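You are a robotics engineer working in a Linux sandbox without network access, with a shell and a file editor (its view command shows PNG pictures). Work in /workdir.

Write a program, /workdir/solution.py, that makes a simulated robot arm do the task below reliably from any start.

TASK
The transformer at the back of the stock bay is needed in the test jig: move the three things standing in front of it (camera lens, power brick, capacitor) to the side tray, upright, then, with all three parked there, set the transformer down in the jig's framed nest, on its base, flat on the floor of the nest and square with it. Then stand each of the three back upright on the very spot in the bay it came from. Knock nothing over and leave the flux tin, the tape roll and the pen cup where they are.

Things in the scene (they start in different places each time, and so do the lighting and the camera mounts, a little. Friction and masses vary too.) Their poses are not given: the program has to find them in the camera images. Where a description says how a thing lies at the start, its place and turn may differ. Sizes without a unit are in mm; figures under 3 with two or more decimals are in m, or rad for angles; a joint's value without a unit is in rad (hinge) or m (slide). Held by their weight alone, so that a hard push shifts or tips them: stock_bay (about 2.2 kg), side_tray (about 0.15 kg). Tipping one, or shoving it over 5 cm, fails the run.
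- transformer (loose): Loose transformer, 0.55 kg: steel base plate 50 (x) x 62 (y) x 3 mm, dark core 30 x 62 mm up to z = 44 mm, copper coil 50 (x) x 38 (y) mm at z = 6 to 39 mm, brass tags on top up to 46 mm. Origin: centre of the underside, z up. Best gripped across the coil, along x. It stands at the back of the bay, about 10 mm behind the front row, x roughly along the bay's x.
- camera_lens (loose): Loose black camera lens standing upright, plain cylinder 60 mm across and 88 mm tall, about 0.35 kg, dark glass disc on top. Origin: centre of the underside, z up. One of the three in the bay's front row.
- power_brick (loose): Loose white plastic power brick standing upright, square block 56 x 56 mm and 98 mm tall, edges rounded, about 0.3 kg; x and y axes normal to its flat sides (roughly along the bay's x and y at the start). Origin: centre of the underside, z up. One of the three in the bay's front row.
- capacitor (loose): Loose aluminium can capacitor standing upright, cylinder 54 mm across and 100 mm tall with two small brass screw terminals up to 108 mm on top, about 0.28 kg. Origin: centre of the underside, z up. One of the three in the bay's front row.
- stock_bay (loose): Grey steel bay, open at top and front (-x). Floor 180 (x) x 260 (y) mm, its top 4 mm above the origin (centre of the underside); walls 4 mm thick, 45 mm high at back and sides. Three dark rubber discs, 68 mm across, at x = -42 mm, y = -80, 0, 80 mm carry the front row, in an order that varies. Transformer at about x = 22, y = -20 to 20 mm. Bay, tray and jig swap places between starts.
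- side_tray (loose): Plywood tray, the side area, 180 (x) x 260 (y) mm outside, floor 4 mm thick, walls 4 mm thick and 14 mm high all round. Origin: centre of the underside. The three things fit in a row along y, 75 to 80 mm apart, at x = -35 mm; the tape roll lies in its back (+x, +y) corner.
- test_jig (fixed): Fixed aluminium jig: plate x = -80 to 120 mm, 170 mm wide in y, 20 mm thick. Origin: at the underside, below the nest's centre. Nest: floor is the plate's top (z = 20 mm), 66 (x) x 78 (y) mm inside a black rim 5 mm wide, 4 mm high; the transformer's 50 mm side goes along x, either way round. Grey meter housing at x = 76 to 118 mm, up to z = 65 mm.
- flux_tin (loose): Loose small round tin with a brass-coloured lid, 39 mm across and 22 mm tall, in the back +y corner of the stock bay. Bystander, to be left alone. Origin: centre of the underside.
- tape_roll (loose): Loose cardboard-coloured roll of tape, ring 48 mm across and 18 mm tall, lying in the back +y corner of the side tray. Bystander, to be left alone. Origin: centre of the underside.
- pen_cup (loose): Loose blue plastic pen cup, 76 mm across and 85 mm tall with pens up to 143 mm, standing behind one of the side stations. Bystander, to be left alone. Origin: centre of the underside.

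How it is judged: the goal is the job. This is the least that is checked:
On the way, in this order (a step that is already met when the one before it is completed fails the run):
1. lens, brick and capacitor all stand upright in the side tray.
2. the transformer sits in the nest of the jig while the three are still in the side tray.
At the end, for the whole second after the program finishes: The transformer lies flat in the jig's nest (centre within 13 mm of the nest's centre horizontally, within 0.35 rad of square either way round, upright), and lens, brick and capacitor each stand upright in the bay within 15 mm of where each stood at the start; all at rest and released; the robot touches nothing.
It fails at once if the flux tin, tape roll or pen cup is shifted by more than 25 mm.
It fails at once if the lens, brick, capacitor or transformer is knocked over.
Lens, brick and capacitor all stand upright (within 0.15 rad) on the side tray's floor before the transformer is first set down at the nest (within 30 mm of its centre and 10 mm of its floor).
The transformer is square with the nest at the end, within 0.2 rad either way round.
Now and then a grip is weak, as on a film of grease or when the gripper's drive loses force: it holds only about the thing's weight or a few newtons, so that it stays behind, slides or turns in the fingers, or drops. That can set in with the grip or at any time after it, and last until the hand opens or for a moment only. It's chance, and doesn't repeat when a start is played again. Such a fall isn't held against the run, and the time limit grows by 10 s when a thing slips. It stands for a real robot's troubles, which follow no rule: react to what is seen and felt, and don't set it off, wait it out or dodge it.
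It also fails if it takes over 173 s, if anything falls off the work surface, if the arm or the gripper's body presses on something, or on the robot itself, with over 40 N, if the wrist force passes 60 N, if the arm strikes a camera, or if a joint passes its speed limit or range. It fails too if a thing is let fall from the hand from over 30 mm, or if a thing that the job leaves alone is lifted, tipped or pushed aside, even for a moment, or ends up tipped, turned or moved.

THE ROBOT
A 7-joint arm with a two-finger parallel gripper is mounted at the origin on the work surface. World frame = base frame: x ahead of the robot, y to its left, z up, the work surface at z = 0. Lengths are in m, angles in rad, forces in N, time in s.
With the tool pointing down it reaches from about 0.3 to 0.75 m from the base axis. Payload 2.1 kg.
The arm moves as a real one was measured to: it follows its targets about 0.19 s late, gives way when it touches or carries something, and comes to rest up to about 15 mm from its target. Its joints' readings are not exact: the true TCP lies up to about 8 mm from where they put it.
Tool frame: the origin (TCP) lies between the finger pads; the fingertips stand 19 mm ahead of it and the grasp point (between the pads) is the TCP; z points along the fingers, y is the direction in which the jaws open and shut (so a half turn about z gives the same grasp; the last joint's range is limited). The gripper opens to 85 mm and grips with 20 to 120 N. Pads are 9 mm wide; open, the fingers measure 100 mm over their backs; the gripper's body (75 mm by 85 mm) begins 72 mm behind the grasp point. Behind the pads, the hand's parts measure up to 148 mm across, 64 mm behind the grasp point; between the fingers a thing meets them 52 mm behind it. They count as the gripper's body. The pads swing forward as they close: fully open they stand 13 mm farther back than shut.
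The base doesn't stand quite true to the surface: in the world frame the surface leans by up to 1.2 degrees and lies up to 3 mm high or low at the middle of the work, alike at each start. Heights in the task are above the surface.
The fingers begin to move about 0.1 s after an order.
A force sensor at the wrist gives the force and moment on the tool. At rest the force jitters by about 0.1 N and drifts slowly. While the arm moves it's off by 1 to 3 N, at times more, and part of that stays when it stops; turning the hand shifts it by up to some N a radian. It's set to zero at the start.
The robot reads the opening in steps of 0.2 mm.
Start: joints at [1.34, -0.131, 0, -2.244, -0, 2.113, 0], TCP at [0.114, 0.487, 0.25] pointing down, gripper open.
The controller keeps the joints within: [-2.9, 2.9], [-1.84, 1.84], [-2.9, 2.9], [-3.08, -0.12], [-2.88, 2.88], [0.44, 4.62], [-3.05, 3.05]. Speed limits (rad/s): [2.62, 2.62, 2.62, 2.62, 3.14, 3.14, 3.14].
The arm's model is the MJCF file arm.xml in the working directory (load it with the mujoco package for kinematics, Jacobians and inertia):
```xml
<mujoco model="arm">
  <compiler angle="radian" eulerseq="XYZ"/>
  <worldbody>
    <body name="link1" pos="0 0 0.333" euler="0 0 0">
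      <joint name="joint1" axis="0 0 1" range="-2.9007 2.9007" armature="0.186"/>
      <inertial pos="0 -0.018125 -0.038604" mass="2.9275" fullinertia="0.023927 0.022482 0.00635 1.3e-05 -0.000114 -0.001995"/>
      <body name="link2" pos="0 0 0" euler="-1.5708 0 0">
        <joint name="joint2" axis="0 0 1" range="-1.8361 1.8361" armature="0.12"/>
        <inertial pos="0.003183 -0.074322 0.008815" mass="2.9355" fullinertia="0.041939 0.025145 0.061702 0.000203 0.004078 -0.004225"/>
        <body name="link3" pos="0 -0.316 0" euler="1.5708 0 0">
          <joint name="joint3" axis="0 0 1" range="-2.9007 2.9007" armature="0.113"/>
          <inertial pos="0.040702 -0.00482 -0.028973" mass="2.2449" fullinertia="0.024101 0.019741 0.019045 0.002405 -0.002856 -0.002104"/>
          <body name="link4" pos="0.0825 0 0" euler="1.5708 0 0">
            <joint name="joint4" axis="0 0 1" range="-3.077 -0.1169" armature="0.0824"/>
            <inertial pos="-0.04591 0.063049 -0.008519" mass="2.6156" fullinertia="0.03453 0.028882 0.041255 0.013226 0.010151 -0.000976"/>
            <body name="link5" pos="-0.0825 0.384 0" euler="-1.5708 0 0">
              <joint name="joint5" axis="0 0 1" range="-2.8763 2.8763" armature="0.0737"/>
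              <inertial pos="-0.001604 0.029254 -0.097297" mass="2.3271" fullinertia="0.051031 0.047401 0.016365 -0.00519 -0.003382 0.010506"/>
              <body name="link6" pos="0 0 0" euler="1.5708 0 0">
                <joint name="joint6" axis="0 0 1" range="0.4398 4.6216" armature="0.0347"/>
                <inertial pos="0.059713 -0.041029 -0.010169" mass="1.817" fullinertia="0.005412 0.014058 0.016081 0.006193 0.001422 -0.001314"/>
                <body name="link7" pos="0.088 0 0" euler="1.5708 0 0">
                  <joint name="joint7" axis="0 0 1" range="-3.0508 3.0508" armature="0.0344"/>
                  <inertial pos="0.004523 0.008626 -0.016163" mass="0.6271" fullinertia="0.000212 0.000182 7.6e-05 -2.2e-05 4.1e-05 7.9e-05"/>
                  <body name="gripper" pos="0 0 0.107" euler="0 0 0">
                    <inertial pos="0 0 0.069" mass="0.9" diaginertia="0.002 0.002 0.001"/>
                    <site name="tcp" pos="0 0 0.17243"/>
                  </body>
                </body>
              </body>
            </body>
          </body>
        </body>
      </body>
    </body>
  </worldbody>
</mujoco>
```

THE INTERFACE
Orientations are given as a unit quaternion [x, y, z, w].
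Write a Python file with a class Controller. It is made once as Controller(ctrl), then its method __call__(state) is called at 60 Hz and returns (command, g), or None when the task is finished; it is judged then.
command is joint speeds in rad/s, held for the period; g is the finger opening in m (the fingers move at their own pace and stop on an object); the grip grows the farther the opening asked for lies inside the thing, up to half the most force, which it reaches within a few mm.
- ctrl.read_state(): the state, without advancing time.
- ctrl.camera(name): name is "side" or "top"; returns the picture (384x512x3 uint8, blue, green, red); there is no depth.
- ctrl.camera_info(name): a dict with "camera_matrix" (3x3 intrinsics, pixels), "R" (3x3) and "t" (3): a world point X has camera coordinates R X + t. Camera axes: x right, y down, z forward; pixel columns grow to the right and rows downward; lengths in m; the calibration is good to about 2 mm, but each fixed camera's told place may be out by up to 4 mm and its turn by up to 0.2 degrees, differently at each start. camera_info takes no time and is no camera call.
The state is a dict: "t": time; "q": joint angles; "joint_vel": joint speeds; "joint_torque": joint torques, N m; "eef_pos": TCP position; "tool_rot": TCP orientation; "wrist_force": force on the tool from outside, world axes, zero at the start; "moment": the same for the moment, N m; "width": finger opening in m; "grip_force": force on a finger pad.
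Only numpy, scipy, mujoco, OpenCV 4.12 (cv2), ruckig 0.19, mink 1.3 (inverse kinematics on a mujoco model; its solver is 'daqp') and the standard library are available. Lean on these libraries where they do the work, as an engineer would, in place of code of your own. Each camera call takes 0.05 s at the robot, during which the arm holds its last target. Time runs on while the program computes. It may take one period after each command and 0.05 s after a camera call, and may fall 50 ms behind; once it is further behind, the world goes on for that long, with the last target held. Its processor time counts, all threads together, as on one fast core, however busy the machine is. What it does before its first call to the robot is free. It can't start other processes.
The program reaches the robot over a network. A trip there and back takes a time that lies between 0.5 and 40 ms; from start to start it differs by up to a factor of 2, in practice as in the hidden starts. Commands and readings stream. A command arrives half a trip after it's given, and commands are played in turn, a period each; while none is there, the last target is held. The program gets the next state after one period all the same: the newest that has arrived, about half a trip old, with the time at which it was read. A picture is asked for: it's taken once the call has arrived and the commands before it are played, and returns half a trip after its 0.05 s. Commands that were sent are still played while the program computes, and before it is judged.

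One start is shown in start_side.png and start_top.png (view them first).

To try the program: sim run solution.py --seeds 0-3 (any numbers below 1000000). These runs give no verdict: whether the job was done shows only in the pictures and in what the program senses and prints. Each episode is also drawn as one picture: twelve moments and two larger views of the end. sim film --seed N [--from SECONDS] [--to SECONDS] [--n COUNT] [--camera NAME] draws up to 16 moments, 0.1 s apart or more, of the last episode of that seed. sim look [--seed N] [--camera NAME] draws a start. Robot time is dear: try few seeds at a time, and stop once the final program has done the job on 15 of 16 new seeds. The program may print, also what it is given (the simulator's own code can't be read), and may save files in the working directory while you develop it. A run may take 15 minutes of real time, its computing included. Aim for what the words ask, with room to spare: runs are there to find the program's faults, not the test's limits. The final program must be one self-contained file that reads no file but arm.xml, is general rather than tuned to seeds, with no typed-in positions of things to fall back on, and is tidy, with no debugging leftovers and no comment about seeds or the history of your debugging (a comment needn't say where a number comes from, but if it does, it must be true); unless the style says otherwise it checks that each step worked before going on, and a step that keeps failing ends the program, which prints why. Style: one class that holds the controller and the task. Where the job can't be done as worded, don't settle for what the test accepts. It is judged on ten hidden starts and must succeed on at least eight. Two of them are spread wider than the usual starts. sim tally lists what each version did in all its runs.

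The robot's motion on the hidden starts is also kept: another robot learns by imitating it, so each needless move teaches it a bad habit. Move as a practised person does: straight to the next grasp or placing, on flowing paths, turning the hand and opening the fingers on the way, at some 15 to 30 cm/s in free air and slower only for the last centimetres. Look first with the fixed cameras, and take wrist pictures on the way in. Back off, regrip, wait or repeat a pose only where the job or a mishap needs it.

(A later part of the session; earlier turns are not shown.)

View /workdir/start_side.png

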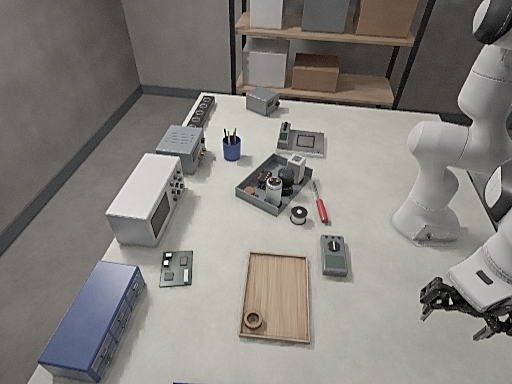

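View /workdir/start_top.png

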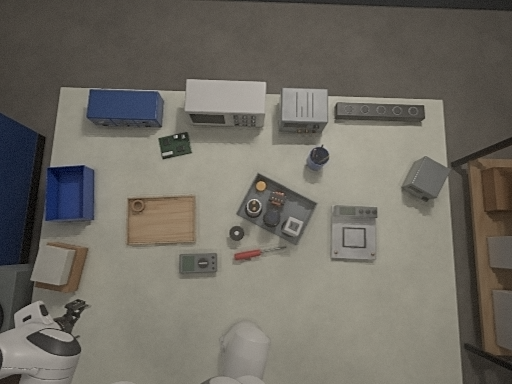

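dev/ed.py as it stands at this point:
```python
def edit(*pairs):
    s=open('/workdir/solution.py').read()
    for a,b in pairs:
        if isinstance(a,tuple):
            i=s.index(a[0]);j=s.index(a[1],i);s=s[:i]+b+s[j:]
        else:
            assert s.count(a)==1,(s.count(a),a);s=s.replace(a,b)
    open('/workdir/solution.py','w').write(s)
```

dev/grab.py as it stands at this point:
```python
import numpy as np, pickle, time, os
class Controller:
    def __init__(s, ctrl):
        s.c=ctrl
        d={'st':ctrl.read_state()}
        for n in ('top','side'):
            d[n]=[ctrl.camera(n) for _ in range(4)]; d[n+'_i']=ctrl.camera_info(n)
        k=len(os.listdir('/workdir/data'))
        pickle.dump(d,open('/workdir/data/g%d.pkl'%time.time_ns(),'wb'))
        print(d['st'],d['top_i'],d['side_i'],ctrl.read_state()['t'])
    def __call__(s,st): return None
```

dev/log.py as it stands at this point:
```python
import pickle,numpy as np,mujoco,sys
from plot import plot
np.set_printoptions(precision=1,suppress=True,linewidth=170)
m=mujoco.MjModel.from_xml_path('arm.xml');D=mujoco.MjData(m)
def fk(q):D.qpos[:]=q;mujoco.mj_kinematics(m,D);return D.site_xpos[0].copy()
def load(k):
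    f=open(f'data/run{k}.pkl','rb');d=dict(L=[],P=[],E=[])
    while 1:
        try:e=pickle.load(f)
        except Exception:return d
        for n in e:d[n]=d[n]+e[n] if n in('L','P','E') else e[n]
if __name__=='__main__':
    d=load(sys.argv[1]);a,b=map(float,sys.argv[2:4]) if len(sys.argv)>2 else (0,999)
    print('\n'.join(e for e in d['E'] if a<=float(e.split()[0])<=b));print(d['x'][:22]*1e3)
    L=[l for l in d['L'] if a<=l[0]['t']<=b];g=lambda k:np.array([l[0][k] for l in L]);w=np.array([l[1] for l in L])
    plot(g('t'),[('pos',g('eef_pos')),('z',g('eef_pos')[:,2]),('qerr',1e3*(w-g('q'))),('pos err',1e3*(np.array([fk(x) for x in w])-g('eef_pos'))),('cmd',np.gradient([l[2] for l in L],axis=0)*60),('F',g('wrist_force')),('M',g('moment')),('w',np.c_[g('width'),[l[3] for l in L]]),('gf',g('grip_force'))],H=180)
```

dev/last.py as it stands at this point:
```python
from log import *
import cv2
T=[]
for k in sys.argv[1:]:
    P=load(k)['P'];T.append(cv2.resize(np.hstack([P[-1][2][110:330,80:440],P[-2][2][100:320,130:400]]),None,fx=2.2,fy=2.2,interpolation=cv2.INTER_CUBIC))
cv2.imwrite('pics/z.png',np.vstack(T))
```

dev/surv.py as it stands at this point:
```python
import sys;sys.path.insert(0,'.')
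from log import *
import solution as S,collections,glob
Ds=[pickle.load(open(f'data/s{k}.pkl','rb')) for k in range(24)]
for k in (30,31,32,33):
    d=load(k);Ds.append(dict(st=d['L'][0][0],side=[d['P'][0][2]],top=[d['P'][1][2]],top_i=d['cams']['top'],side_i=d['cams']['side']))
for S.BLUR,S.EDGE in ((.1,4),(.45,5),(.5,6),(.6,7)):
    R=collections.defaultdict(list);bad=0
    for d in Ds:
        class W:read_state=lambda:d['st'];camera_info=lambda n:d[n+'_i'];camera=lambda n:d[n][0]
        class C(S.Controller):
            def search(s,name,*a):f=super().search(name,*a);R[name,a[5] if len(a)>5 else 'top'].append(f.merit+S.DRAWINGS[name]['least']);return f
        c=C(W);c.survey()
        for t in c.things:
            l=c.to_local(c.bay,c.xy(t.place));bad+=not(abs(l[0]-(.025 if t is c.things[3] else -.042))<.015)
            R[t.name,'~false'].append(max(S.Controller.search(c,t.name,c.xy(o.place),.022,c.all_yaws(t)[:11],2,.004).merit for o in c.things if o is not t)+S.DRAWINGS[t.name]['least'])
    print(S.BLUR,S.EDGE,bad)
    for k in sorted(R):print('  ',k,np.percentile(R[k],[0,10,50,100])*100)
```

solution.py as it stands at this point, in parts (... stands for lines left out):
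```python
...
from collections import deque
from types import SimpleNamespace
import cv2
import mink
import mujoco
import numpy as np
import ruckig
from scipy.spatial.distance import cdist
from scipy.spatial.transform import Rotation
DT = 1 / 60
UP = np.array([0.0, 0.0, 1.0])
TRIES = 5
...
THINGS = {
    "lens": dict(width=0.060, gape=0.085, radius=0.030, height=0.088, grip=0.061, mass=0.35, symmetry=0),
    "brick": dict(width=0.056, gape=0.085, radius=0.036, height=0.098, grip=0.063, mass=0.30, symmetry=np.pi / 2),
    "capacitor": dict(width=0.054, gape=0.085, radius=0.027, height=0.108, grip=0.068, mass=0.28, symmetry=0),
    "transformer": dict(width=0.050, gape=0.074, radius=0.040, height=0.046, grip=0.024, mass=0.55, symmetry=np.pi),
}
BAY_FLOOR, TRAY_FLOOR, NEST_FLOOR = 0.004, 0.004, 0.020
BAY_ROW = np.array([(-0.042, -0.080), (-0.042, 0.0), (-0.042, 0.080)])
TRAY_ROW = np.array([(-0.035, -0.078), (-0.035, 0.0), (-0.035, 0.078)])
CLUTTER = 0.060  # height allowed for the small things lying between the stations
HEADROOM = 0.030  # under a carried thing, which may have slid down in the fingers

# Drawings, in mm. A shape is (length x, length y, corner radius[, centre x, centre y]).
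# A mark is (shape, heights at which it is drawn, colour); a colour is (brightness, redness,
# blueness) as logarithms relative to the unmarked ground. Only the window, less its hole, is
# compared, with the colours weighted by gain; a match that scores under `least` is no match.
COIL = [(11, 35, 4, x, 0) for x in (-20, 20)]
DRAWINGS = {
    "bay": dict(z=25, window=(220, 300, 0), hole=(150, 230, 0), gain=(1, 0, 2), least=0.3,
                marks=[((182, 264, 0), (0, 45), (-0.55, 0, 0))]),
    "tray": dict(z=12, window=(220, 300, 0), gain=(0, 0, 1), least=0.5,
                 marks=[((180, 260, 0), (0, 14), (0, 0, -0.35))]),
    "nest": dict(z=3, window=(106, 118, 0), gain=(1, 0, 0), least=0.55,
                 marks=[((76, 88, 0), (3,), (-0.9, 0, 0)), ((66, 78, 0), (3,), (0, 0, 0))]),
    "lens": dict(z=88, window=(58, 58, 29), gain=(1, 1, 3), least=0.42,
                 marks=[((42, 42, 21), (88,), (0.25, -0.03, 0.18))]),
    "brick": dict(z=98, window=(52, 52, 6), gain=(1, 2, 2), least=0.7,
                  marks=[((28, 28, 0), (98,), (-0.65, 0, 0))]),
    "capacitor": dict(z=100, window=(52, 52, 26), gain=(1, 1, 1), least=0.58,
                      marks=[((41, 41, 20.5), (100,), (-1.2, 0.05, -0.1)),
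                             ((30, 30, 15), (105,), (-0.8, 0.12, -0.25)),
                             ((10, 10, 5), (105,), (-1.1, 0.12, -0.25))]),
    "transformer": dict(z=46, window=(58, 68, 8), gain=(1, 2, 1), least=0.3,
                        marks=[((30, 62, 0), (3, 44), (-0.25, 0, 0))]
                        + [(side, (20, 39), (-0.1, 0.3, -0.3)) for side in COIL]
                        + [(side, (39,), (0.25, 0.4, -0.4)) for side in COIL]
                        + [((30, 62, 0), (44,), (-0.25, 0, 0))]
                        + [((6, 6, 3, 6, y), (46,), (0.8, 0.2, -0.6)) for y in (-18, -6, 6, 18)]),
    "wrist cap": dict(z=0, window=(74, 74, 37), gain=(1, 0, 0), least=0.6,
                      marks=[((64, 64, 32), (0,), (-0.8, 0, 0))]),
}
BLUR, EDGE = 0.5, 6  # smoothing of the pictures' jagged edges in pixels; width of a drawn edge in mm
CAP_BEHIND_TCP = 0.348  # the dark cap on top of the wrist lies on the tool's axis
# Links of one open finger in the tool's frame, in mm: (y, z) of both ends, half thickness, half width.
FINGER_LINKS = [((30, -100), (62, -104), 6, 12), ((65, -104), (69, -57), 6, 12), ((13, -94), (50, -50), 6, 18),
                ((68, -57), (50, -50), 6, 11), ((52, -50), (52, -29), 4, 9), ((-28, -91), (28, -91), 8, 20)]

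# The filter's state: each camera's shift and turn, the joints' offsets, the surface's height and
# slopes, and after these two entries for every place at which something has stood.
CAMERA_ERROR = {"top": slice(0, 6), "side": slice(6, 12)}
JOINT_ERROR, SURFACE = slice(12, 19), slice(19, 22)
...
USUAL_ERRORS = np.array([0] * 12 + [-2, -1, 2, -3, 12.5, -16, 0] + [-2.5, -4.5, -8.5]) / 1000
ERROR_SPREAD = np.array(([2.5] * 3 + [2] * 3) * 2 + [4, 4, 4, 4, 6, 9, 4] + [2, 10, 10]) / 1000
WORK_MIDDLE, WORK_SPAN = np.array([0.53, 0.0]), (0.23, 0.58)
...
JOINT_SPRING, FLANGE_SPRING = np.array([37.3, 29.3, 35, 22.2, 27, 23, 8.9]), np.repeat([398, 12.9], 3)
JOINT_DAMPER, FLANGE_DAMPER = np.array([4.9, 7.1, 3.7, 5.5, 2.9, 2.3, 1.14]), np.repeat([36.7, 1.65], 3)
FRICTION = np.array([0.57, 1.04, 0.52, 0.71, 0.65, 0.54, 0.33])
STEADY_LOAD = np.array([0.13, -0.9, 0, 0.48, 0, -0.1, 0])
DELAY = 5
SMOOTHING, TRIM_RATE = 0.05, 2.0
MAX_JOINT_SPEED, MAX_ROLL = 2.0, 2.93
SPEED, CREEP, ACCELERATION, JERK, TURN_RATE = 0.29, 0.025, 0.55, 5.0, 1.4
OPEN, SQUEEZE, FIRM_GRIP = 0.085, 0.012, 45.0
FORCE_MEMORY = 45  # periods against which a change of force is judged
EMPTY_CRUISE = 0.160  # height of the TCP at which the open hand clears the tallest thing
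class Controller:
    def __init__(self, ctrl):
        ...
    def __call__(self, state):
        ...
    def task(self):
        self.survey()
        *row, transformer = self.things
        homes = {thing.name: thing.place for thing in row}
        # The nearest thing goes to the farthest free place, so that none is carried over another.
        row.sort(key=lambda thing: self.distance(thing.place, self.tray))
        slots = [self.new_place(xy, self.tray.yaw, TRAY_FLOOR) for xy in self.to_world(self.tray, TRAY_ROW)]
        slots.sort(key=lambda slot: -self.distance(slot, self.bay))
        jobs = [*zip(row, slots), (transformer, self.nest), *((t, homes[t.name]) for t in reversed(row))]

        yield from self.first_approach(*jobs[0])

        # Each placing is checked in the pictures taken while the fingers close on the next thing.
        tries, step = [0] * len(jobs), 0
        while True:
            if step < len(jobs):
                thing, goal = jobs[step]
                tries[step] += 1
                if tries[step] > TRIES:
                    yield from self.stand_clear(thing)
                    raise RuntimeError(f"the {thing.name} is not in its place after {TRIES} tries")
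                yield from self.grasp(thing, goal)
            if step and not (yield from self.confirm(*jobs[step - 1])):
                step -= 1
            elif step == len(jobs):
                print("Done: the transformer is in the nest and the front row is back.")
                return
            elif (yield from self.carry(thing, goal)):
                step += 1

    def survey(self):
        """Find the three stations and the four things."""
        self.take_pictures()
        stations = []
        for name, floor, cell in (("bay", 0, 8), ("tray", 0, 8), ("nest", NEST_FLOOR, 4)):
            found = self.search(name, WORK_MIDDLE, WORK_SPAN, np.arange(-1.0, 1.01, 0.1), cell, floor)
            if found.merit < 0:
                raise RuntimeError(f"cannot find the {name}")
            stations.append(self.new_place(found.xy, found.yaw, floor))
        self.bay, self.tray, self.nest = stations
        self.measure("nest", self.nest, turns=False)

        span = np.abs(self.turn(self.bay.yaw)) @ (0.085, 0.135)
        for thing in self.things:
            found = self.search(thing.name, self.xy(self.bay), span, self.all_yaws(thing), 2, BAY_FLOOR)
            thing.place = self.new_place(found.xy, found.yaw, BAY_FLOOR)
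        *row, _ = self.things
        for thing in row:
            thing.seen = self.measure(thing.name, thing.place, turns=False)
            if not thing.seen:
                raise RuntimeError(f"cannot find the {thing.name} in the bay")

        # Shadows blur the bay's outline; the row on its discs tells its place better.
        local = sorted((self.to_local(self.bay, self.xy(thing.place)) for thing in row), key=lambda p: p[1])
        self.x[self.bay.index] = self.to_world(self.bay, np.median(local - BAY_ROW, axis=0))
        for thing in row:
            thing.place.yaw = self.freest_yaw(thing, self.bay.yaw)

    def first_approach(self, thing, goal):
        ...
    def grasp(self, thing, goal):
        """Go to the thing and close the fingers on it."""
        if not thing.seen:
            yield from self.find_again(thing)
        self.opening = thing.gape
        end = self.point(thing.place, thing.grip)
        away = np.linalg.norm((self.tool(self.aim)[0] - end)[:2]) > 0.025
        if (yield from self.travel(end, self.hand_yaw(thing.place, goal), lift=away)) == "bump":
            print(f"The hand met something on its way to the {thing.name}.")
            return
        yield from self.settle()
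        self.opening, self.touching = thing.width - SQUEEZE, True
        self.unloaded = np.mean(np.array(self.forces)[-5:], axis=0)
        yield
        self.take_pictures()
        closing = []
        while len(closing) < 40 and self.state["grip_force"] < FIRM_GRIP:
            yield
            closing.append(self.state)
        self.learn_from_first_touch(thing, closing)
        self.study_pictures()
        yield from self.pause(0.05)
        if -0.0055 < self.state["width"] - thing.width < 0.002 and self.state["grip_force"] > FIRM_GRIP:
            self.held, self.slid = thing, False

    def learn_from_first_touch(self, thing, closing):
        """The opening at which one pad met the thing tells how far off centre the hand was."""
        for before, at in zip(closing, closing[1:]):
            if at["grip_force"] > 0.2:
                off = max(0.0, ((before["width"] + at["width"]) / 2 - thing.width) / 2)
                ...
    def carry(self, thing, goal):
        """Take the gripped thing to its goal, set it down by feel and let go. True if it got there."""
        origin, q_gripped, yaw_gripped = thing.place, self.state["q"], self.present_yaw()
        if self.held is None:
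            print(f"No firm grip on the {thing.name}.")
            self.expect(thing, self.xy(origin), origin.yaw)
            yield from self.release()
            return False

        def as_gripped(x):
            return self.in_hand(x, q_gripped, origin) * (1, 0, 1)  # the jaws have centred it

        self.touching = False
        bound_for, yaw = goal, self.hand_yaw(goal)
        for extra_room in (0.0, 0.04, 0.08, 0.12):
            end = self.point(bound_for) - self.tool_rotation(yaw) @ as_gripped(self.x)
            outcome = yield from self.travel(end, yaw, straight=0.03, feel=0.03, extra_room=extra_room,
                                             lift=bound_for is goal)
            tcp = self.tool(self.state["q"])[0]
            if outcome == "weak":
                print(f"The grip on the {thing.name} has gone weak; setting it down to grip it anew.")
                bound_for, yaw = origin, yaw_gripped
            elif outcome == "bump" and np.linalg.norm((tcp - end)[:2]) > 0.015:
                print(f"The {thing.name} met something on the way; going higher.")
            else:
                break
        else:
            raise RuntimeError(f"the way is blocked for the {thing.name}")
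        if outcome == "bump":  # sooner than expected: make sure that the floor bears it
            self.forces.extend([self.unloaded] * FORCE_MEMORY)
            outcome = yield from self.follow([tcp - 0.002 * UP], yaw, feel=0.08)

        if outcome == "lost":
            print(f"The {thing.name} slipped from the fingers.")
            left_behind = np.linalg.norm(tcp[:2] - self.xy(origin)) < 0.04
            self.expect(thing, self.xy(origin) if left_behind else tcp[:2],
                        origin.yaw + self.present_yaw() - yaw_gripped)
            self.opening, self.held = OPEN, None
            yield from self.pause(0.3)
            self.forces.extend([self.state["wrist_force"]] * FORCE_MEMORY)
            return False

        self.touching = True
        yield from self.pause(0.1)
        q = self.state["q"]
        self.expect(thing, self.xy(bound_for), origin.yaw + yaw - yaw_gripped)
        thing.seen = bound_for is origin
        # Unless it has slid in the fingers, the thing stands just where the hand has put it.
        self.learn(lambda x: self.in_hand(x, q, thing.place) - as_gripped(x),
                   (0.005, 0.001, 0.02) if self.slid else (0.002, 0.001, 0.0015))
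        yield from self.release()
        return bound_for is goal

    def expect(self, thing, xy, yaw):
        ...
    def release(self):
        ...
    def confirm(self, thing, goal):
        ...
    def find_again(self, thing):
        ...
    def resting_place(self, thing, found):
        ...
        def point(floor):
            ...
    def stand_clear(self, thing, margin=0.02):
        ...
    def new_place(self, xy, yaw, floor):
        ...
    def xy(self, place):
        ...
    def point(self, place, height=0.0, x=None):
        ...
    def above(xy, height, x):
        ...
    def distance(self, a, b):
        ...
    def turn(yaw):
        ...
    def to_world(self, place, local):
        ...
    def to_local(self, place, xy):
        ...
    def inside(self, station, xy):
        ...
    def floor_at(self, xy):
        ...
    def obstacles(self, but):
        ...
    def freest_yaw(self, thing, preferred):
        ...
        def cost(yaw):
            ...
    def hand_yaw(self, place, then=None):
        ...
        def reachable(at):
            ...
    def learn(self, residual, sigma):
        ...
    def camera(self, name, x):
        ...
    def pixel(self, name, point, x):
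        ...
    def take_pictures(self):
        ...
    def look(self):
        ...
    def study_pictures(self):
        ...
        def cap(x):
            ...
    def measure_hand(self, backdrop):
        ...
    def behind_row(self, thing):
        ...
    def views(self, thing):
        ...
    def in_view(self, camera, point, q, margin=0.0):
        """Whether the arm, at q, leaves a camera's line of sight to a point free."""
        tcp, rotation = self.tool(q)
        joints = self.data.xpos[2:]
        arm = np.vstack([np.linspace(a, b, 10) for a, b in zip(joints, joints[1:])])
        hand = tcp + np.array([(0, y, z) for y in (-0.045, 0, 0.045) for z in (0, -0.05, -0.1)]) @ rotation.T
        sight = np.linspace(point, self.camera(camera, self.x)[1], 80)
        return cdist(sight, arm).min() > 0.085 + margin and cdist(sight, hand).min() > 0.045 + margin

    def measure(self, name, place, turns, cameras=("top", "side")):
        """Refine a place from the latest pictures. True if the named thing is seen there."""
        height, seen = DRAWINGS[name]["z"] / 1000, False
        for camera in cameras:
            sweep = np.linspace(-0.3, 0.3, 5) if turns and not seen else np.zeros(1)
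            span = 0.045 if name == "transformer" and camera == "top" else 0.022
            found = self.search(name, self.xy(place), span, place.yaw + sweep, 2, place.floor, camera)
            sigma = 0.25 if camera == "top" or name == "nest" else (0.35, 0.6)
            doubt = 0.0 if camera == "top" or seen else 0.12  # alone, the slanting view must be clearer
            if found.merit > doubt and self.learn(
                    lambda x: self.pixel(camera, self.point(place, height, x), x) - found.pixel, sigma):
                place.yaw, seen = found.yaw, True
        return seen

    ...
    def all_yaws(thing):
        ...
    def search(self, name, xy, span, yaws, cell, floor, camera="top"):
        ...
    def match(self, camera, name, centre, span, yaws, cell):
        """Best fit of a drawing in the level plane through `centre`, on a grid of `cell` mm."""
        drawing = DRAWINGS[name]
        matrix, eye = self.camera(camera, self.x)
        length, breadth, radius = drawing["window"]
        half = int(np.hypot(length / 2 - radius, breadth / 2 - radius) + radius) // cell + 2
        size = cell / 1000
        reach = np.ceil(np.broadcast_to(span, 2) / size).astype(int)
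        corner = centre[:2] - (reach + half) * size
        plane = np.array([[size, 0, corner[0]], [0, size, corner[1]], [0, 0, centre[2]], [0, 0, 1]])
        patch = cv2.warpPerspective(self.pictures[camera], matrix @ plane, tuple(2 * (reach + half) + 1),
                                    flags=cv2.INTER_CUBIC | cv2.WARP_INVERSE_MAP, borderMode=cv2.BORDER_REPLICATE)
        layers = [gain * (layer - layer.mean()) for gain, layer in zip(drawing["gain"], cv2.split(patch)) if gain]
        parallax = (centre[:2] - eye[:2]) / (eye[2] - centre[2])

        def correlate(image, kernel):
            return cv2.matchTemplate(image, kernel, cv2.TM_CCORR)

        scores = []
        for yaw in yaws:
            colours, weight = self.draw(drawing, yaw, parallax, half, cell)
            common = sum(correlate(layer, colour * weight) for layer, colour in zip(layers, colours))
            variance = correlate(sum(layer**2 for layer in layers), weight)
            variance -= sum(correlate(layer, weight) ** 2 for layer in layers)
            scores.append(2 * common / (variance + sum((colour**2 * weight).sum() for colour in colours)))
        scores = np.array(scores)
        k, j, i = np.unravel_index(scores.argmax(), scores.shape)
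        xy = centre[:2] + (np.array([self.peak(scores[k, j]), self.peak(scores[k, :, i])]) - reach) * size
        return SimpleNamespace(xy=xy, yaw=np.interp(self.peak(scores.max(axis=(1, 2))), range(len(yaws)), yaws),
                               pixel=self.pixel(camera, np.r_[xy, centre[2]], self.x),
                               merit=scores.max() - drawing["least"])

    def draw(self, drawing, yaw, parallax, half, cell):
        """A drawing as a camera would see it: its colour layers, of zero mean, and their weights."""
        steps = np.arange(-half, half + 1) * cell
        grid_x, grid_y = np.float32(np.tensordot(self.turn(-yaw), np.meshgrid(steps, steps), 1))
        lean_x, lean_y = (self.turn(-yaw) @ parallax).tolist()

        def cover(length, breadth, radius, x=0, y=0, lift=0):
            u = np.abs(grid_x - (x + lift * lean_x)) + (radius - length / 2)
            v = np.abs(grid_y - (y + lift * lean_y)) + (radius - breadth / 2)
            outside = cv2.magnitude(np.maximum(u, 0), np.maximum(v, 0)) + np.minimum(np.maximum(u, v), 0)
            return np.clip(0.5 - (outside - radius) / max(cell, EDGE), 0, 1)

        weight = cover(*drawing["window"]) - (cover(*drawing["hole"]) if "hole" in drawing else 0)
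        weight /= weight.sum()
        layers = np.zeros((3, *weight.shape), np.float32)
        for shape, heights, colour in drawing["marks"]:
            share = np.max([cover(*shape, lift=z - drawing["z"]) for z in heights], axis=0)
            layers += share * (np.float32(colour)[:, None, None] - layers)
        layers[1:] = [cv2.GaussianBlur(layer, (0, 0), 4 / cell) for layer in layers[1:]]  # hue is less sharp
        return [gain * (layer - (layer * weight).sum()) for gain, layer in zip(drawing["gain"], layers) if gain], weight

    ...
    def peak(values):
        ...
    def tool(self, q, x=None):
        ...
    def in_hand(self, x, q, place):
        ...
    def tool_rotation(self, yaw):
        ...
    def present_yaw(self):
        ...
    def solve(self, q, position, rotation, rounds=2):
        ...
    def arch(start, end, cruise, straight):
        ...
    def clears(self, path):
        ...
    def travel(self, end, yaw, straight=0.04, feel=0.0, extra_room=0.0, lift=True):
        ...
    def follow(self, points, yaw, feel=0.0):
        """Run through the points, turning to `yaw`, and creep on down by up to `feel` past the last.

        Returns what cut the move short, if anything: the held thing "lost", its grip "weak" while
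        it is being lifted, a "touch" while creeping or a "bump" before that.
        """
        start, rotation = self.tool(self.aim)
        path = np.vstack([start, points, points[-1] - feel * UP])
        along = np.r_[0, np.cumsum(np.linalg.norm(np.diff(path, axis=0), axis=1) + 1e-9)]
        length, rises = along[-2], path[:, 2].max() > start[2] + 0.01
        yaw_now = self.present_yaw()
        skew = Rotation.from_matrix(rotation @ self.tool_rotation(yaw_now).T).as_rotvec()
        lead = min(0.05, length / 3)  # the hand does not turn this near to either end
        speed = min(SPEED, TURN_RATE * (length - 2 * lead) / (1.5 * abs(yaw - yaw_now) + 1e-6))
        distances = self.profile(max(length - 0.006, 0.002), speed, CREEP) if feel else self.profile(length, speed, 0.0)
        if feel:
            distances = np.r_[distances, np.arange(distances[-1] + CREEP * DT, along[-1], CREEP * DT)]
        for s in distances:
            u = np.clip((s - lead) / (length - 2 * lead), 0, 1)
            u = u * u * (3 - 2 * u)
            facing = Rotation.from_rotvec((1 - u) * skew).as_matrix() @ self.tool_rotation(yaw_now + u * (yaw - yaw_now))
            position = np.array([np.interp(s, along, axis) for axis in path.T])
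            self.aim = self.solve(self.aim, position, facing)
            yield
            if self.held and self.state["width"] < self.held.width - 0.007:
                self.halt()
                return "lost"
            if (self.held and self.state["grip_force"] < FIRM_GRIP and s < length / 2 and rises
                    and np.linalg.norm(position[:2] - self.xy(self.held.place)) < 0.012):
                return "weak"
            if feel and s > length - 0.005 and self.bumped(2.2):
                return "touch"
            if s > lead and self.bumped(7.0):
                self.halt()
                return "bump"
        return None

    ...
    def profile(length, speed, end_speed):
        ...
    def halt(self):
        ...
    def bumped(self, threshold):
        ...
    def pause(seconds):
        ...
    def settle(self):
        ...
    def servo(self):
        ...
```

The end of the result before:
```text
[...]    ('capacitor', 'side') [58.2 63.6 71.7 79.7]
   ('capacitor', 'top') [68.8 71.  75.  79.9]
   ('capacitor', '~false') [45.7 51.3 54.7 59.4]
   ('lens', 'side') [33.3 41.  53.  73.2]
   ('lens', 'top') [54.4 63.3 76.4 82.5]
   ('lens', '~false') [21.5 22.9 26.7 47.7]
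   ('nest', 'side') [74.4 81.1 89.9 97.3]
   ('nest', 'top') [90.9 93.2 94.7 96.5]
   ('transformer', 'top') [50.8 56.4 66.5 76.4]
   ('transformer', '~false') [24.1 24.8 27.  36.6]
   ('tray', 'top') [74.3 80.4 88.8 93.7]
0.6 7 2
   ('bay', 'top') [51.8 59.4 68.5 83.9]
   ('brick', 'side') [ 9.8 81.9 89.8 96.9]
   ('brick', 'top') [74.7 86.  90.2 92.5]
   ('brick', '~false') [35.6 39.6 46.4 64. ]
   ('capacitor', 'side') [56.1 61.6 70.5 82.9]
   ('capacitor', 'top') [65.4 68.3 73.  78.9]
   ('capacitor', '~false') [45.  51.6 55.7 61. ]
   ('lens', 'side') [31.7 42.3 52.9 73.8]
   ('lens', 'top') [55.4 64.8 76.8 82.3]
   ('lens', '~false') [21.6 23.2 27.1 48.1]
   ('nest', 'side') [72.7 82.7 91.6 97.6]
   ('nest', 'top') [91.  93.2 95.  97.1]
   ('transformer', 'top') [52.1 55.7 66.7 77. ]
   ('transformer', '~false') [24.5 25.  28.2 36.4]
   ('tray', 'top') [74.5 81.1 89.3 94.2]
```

```bash
cd /workdir/dev; python - <<'E'
from ed import edit
edit(("BLUR, EDGE = 0.5, 6","BLUR, EDGE = 0.48, 5"),("(0.085, 0.135)","(0.085, 0.145)"),("self.bumped(7.0)","self.bumped(8.5)"),
("gain=(1, 2, 1), least=0.3,","gain=(1, 2, 1), least=0.35,"),("gain=(1, 2, 2), least=0.7,","gain=(1, 2, 2), least=0.65,"),
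("""        hand = tcp + np.array(""","""        bulge = np.linspace((0, 0.02, -0.2), (0, 0.08, 0), 8) @ self.data.body("link5").xmat.reshape(3, 3).T
        arm = np.vstack([arm, self.data.body("link5").xpos + bulge])
        hand = tcp + np.array("""),
("cdist(sight, arm).min() > 0.085 + margin","cdist(sight, arm).min() > 0.08 + margin"),
(("""            if step and not (yield from self.confirm""","    def survey"),'''            if step and not (yield from self.confirm(*jobs[step - 1])):
                step -= 1
            elif step == len(jobs):
                print("Done: the transformer is in the nest and the front row is back.")
                return
            elif self.held and (yield from self.carry(thing, goal)):
                step += 1

'''),
("""on its way to the {thing.name}.")
""","""on its way to the {thing.name}.")
            self.expect(thing, self.xy(thing.place), thing.place.yaw)
"""),
("""            self.held, self.slid = thing, False
""","""            self.held, self.slid = thing, False
            return
        print(f"No firm grip on the {thing.name}.")
        if not between_pads:
            self.expect(thing, self.xy(thing.place), thing.place.yaw)
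        yield from self.release()
"""),
("""        if -0.0055 < self.state["width"] - thing.width < 0.002 and""","""        between_pads = -0.0055 < self.state["width"] - thing.width < 0.002
        if between_pads and"""),
(("        if self.held is None:\n            print","\n        def as_gripped"),""),
("""        if not thing.seen:
            if self.touching:""","""        if not thing.seen and self.touching:
            self.look()
        if not thing.seen:
            if self.touching:"""),
("""self.all_yaws(thing), 2, BAY_FLOOR)
""","""self.all_yaws(thing), 2, BAY_FLOOR)
            if found.merit < 0.05:  # glare can blank a top to one camera
                aslant = self.search(thing.name, self.xy(self.bay), span, self.all_yaws(thing), 2, BAY_FLOOR, "side")
                found = aslant if aslant.merit > SIDE_DOUBT else found
"""),
("else 0.12  # alone, the slanting view must be clearer","else SIDE_DOUBT"),
("CAP_BEHIND_TCP = ","SIDE_DOUBT = 0.12  # extra score asked of the slanting view when it is the only one\nCAP_BEHIND_TCP = "),
)
E
cd ..; sed -i 's/range(4)/range(1)/; /print/d' dev/grab.py; sim run dev/grab.py --seeds 100-159 | tail -1; cat > dev/surv.py <<'E'
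import sys;sys.path.insert(0,'.')
from log import *
import solution as S,collections,glob,cv2
R=collections.defaultdict(list);T=[]
for k,f in enumerate(sorted(glob.glob('data/g*.pkl'))):
    d=pickle.load(open(f,'rb'))
    class W:read_state=lambda:d['st'];camera_info=lambda n:d[n+'_i'];camera=lambda n:d[n][0]
    class C(S.Controller):
        def search(s,name,*a):f=super().search(name,*a);R[name,a[5] if len(a)>5 else 'top'].append((round(float(f.merit+S.DRAWINGS[name]['least']),2),k));return f
    c=C(W)
    try:c.survey()
    except RuntimeError as e:print(k,e);continue
    u=c.pixel('top',c.point(c.bay,.05),c.x).astype(int)-(45,38);v=cv2.resize(d['top'][0][u[1]:u[1]+76,u[0]:u[0]+90],None,fx=2.6,fy=2.6,interpolation=cv2.INTER_CUBIC)
    for t,col in zip(c.things,((0,255,0),(255,0,0),(0,0,255),(0,255,255))):
        p=c.point(t.place,S.DRAWINGS[t.name]['z']/1e3);e=np.r_[c.turn(t.place.yaw)[:,0],0]*.02
        cv2.line(v,*[tuple(np.int32((c.pixel('top',p+s*e,c.x)-u+.5)*2.6)) for s in(-1,1)],col,1)
        l=c.to_local(c.bay,c.xy(t.place))
        if abs(l[0]-(.025 if t is c.things[3] else -.042))>.012 or (t is c.things[3] and abs(l[1])>.03) or abs(np.sin(t.place.yaw-c.bay.yaw))>.2:print(k,t.name,l*1e3,round(t.place.yaw-c.bay.yaw,2))
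    cv2.putText(v,str(k),(3,15),0,.5,(0,0,255));T.append(v)
    for p in(c.bay,c.tray,c.nest):R['~','x'].append((round(c.xy(p)[0].item(),2),k));R['~','y'].append((round(c.xy(p)[1].item(),2),k));R['~','yaw'].append((round(float(p.yaw),2),k))
for k in sorted(R):s=sorted(set(R[k]));print(k,s[:4],s[-1])
T+=[T[0]*0]*8;cv2.imwrite('pics/z.png',np.vstack([np.hstack(T[j:j+8]) for j in range(0,64,8)]))
T=[]
for k in(5,16,21,2):
    r=load(k);c.cameras=r['cams'];c.x=r['x'];t,n,im,q=r['P'][-3 if k==16 else -1];im=cv2.resize(im,None,fx=2,fy=2)
    for x in np.arange(.3,.75,.02):
        for y in np.arange(-.7,.6,.02):
            if not c.in_view('top',np.r_[x,y,.1],q):cv2.circle(im,np.int32(2*c.pixel('top',np.r_[x,y,.1],c.x)),1,(0,0,255),-1)
    T.append(im[240:640,250:950])
cv2.imwrite('pics/z2.png',np.vstack([np.hstack(T[:2]),np.hstack(T[2:])]))
E
python dev/surv.py
```

View /workdir/pics/z.png

View /workdir/pics/z2.png

```text
60 run
1 transformer [31.3 14.7] 5.82
6 lens [-26.4  83.3] 0.0
6 transformer [ 29.9 -44.9] 3.14
16 capacitor [-14.6 -76. ] 0.0
26 transformer [ 70.2 -32. ] 3.0
38 transformer [ 33.  -32.7] 6.23
39 transformer [ 63.9 -13.1] 3.07
45 capacitor [ -1.6 -78.7] 0.0
48 transformer [29.4 11.6] 6.0
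52 transformer [ 63.7 -10.1] 3.15
54 transformer [27.9 -5.2] 3.42
('bay', 'top') [(0.47, 1), (0.54, 28), (0.55, 42), (0.56, 6)] (0.81, 51)
('brick', 'side') [(0.57, 24), (0.62, 47), (0.65, 49), (0.7, 34)] (0.96, 32)
('brick', 'top') [(0.82, 25), (0.85, 26), (0.86, 10), (0.86, 17)] (0.93, 32)
('capacitor', 'side') [(0.53, 47), (0.61, 17), (0.61, 31), (0.61, 51)] (0.82, 41)
('capacitor', 'top') [(0.61, 17), (0.64, 15), (0.7, 5), (0.7, 11)] (0.87, 44)
('lens', 'side') [(0.36, 47), (0.37, 17), (0.39, 49), (0.4, 31)] (0.84, 33)
('lens', 'top') [(0.47, 33), (0.54, 25), (0.55, 25), (0.56, 10)] (0.86, 57)
('nest', 'side') [(0.63, 20), (0.68, 46), (0.71, 14), (0.73, 16)] (0.97, 38)
('nest', 'top') [(0.88, 0), (0.89, 12), (0.89, 37), (0.9, 13)] (0.97, 8)
('transformer', 'side') [(0.44, 26)] (0.44, 26)
('transformer', 'top') [(0.39, 26), (0.43, 42), (0.44, 40), (0.49, 44)] (0.76, 3)
('tray', 'top') [(0.7, 51), (0.78, 56), (0.8, 30), (0.8, 32)] (0.95, 29)
('~', 'x') [(0.37, 40), (0.38, 26), (0.38, 28), (0.39, 5)] (0.7, 31)
('~', 'y') [(-0.46, 21), (-0.45, 20), (-0.45, 55), (-0.44, 2)] (0.45, 40)
('~', 'yaw') [(-0.51, 21), (-0.48, 36), (-0.46, 59), (-0.43, 13)] (0.51, 27)
```

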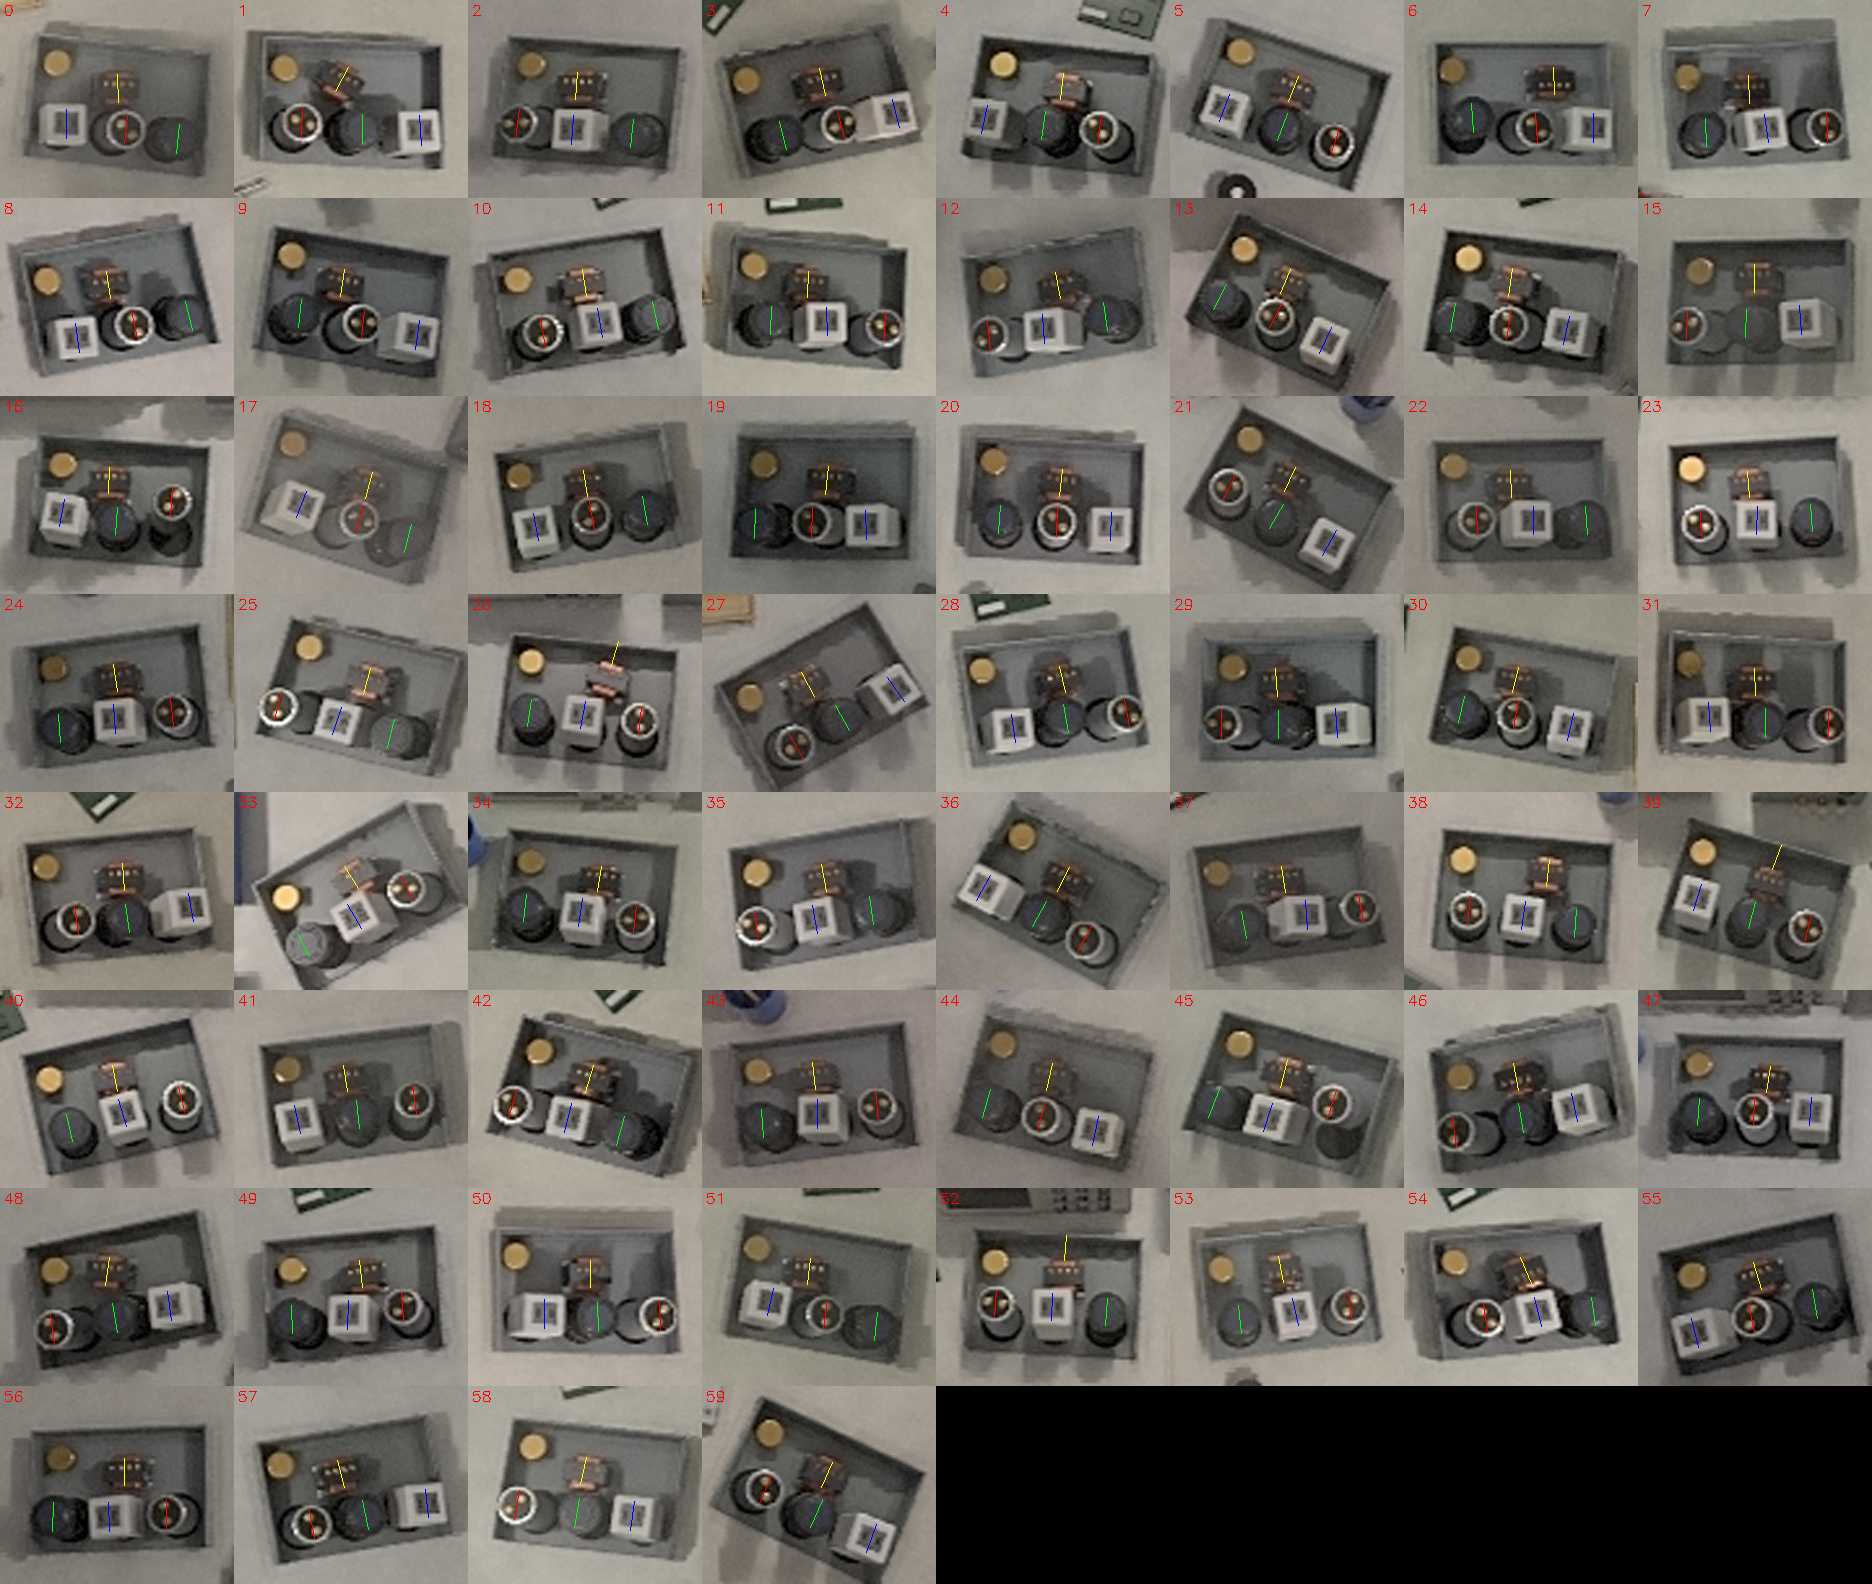

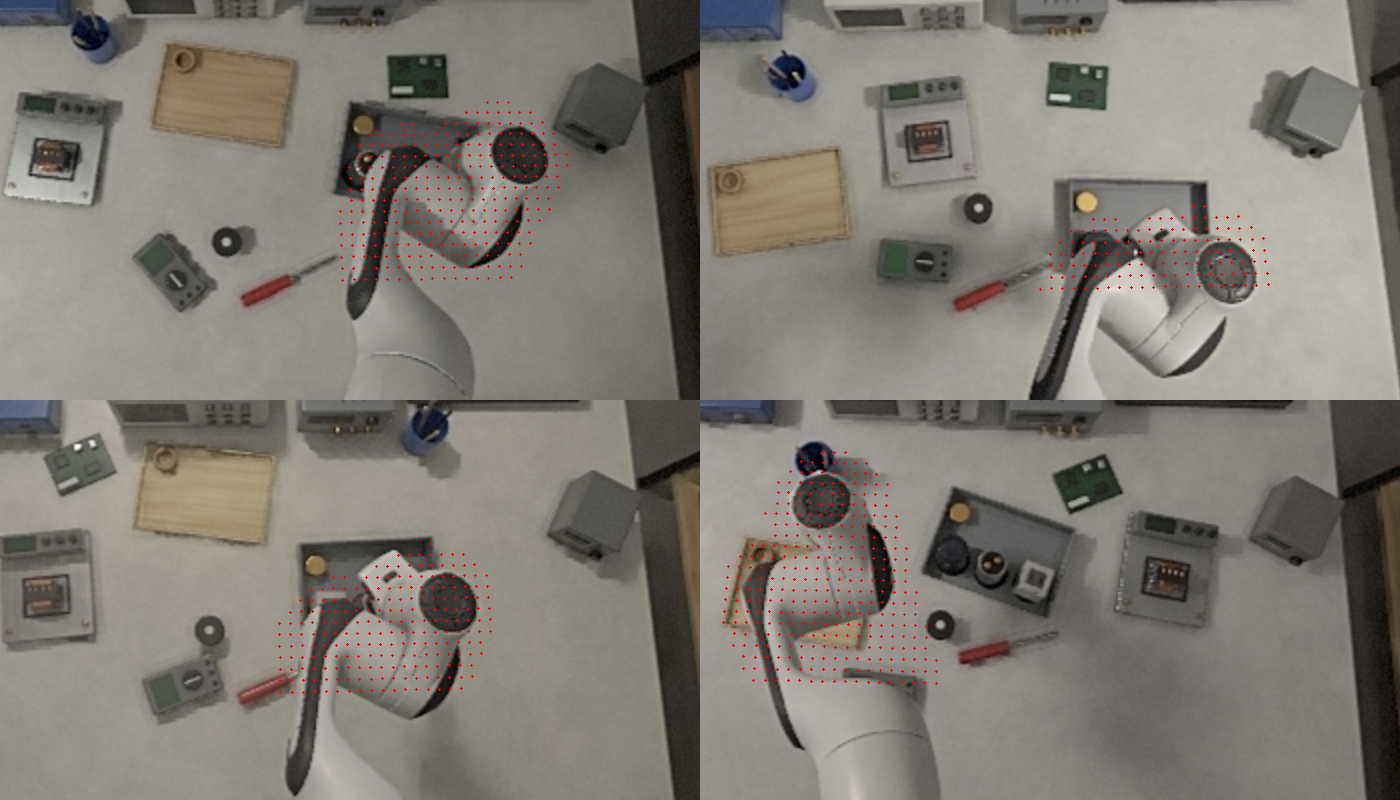

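```bash
cd /workdir/dev; python - <<'E'
from ed import edit
edit(("""            scores.append(2 * common / (variance + sum((colour**2 * weight).sum() for colour in colours)))
""","""            drawn = sum((colour**2 * weight).sum() for colour in colours)
            contrast = np.sqrt(np.clip(variance / drawn, FAINTEST**2, 1))
            scores.append(2 * contrast * common / (variance + contrast**2 * drawn))
"""),("SIDE_DOUBT = ","FAINTEST = 0.6  # a picture may have this share of a drawing's contrast at no cost in score\nSIDE_DOUBT = "),
("""        hand = tcp + np.array([(0, y, z) for y in (-0.045, 0, 0.045) for z in (0, -0.05, -0.1)]) @ rotation.T
""","""        fingers = [(0, y, z) for y in (-0.045, 0, 0.045) for z in (0, -0.05, -0.1)]
        hand = tcp + np.array(fingers + [(0.045, 0.045, -0.19)]) @ rotation.T
"""))
E
cd ..; cat > dev/marg.py <<'E'
import sys,types,glob,pickle,numpy as np
S=types.ModuleType('S');exec(open('solution.py').read().replace("        k, j, i = np.unr","        self.sc=scores.max(0)\n        k, j, i = np.unr"),S.__dict__)
Cs=[]
for f in sorted(glob.glob('data/g*.pkl'))+[f'data/s{k}.pkl' for k in range(24)]:
    d=pickle.load(open(f,'rb'))
    class W:read_state=lambda:d['st'];camera_info=lambda n:d[n+'_i'];camera=lambda n:d[n][0]
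    c=S.Controller(W);c.survey();Cs.append(c)
def ev(i):
    o=[]
    for c in Cs:
        t=c.things[i];f=c.match('top',t.name,c.above(c.xy(c.bay),.004+S.DRAWINGS[t.name]['z']/1e3,c.x),(.1,.1 if i==3 else .15),c.all_yaws(t),2);s=c.sc.copy();j,k=np.unravel_index(s.argmax(),s.shape);b=s.max();s[max(j-5,0):j+6,max(k-5,0):k+6]=0
        o.append((b,s.max(),b-s.max(),c.to_local(c.bay,f.xy)[0]>.05))
    o=np.array(o);return t.name,np.sort(o[:,0])[[0,1,2,40]].round(2),'false',np.sort(o[:,1])[[40,-1]].round(2),'margin',np.sort(o[:,2])[[0,1,2,40]].round(2),o[:,3].sum()
for S.FAINTEST in(1,.6):
    for i in range(3):print(S.FAINTEST,*ev(i))
for g in((.5,2,1),(.5,3,1),(.3,3,1)):S.DRAWINGS['transformer']['gain']=g;print(g,*ev(3))
for g in((.5,1,3),):S.DRAWINGS['lens']['gain']=g;print(g,*ev(0))
for g in((1,2,2),(1,3,3)):S.DRAWINGS['capacitor']['gain']=g;print(g,*ev(2))
E
python dev/marg.py
```

```text
1 lens [0.46 0.54 0.54 0.75] false [0.42 0.53] margin [0.05 0.05 0.08 0.31] 0.0
1 brick [0.75 0.8  0.83 0.89] false [0.64 0.83] margin [0.05 0.07 0.1  0.25] 0.0
1 capacitor [0.6  0.63 0.67 0.75] false [0.53 0.6 ] margin [0.09 0.09 0.12 0.22] 0.0
0.6 lens [0.49 0.58 0.59 0.77] false [0.43 0.53] margin [0.1  0.11 0.16 0.34] 0.0
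0.6 brick [0.79 0.83 0.85 0.89] false [0.64 0.83] margin [0.05 0.1  0.11 0.25] 0.0
0.6 capacitor [0.66 0.67 0.69 0.75] false [0.57 0.66] margin [0.06 0.08 0.09 0.18] 0.0
(0.5, 2, 1) transformer [0.55 0.56 0.58 0.72] false [0.52 0.63] margin [0.06 0.07 0.08 0.2 ] 1.0
(0.5, 3, 1) transformer [0.57 0.63 0.63 0.76] false [0.58 0.67] margin [0.01 0.07 0.07 0.17] 2.0
(0.3, 3, 1) transformer [0.66 0.67 0.67 0.79] false [0.65 0.7 ] margin [0.02 0.03 0.03 0.13] 2.0
(0.5, 1, 3) lens [0.56 0.65 0.69 0.87] false [0.48 0.55] margin [0.16 0.18 0.21 0.39] 0.0
(1, 2, 2) capacitor [0.68 0.68 0.68 0.76] false [0.54 0.64] margin [0.11 0.11 0.12 0.22] 0.0
(1, 3, 3) capacitor [0.66 0.68 0.68 0.76] false [0.5  0.62] margin [0.15 0.15 0.16 0.26] 0.0
```

```bash
cd /workdir/dev; python - <<'E'
from ed import edit
edit((("        scores = []\n","        k, j, i ="),'''        def likeness(colours, weight):
            colours = [colour - (colour * weight).sum() for colour in colours]
            common = sum(correlate(layer, colour * weight) for layer, colour in zip(layers, colours))
            variance = correlate(sum(layer**2 for layer in layers), weight)
            variance -= sum(correlate(layer, weight) ** 2 for layer in layers)
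            drawn = sum((colour**2 * weight).sum() for colour in colours)
            contrast = np.sqrt(np.clip(variance / drawn, FAINTEST**2, 1))
            return 2 * contrast * common / (variance + contrast**2 * drawn)

        turned = (self.draw(drawing, yaw, parallax, half, cell) for yaw in yaws)
        scores = np.array([np.min([likeness(colours, weight) for weight in weights], axis=0)
                           for colours, weights in turned])
'''),
("its colour layers, of zero mean, and their weights.","its colour layers, and a weight for each part that must match."),
("        weight /= weight.sum()\n","""        parts = [weight * (side * grid_x < 9) for side in (-1, 1)] if drawing.get("halves") else [weight]
"""),
("""        return [gain * (layer - (layer * weight).sum()) for gain, layer in zip(drawing["gain"], layers) if gain], weight
""","""        colours = [gain * layer for gain, layer in zip(drawing["gain"], layers) if gain]
        return colours, [part / part.sum() for part in parts]
"""),
("gain=(1, 2, 1), least=0.35,","gain=(0.7, 2, 1), least=0.35, halves=True,"),
("gain=(1, 2, 2), least=0.65,","gain=(1, 3, 3), least=0.62, halves=True,"),
("gain=(1, 1, 3), least=0.42","gain=(0.5, 1, 3), least=0.45"),
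("gain=(1, 1, 1), least=0.58","gain=(1, 3, 3), least=0.55"),
("is no match.\n","is no match.\n# With `halves`, the worse half of the window gives the score.\n"),
)
E
cd ..; sed -i '/^for S.FAINTEST/,$d' dev/marg.py; cat >> dev/marg.py <<'E'
for i in range(4):print(*ev(i))
for g in((.5,2,1),(1,2,1),(.7,3,1)):S.DRAWINGS['transformer']['gain']=g;print(g,*ev(3))
for n,i in(('lens',0),('capacitor',2)):S.DRAWINGS[n]['halves']=1;print(*ev(i))
E
python dev/marg.py
```

```text
lens [0.56 0.65 0.69 0.87] false [0.48 0.55] margin [0.16 0.18 0.21 0.39] 0.0
brick [0.78 0.83 0.84 0.89] false [0.64 0.82] margin [0.06 0.09 0.11 0.24] 0.0
capacitor [0.66 0.68 0.69 0.76] false [0.5  0.62] margin [0.15 0.15 0.16 0.26] 0.0
transformer [0.4  0.42 0.44 0.69] false [0.43 0.51] margin [0.06 0.07 0.07 0.24] 0.0
(0.5, 2, 1) transformer [0.45 0.49 0.5  0.72] false [0.47 0.59] margin [0.02 0.04 0.11 0.25] 0.0
(1, 2, 1) transformer [0.36 0.37 0.39 0.63] false [0.44 0.54] margin [0.01 0.01 0.01 0.2 ] 2.0
(0.7, 3, 1) transformer [0.45 0.49 0.49 0.72] false [0.47 0.6 ] margin [0.03 0.04 0.11 0.24] 0.0
lens [0.56 0.66 0.7  0.88] false [0.5  0.61] margin [0.11 0.2  0.22 0.37] 0.0
capacitor [0.62 0.62 0.65 0.74] false [0.47 0.57] margin [0.12 0.14 0.15 0.27] 0.0
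```

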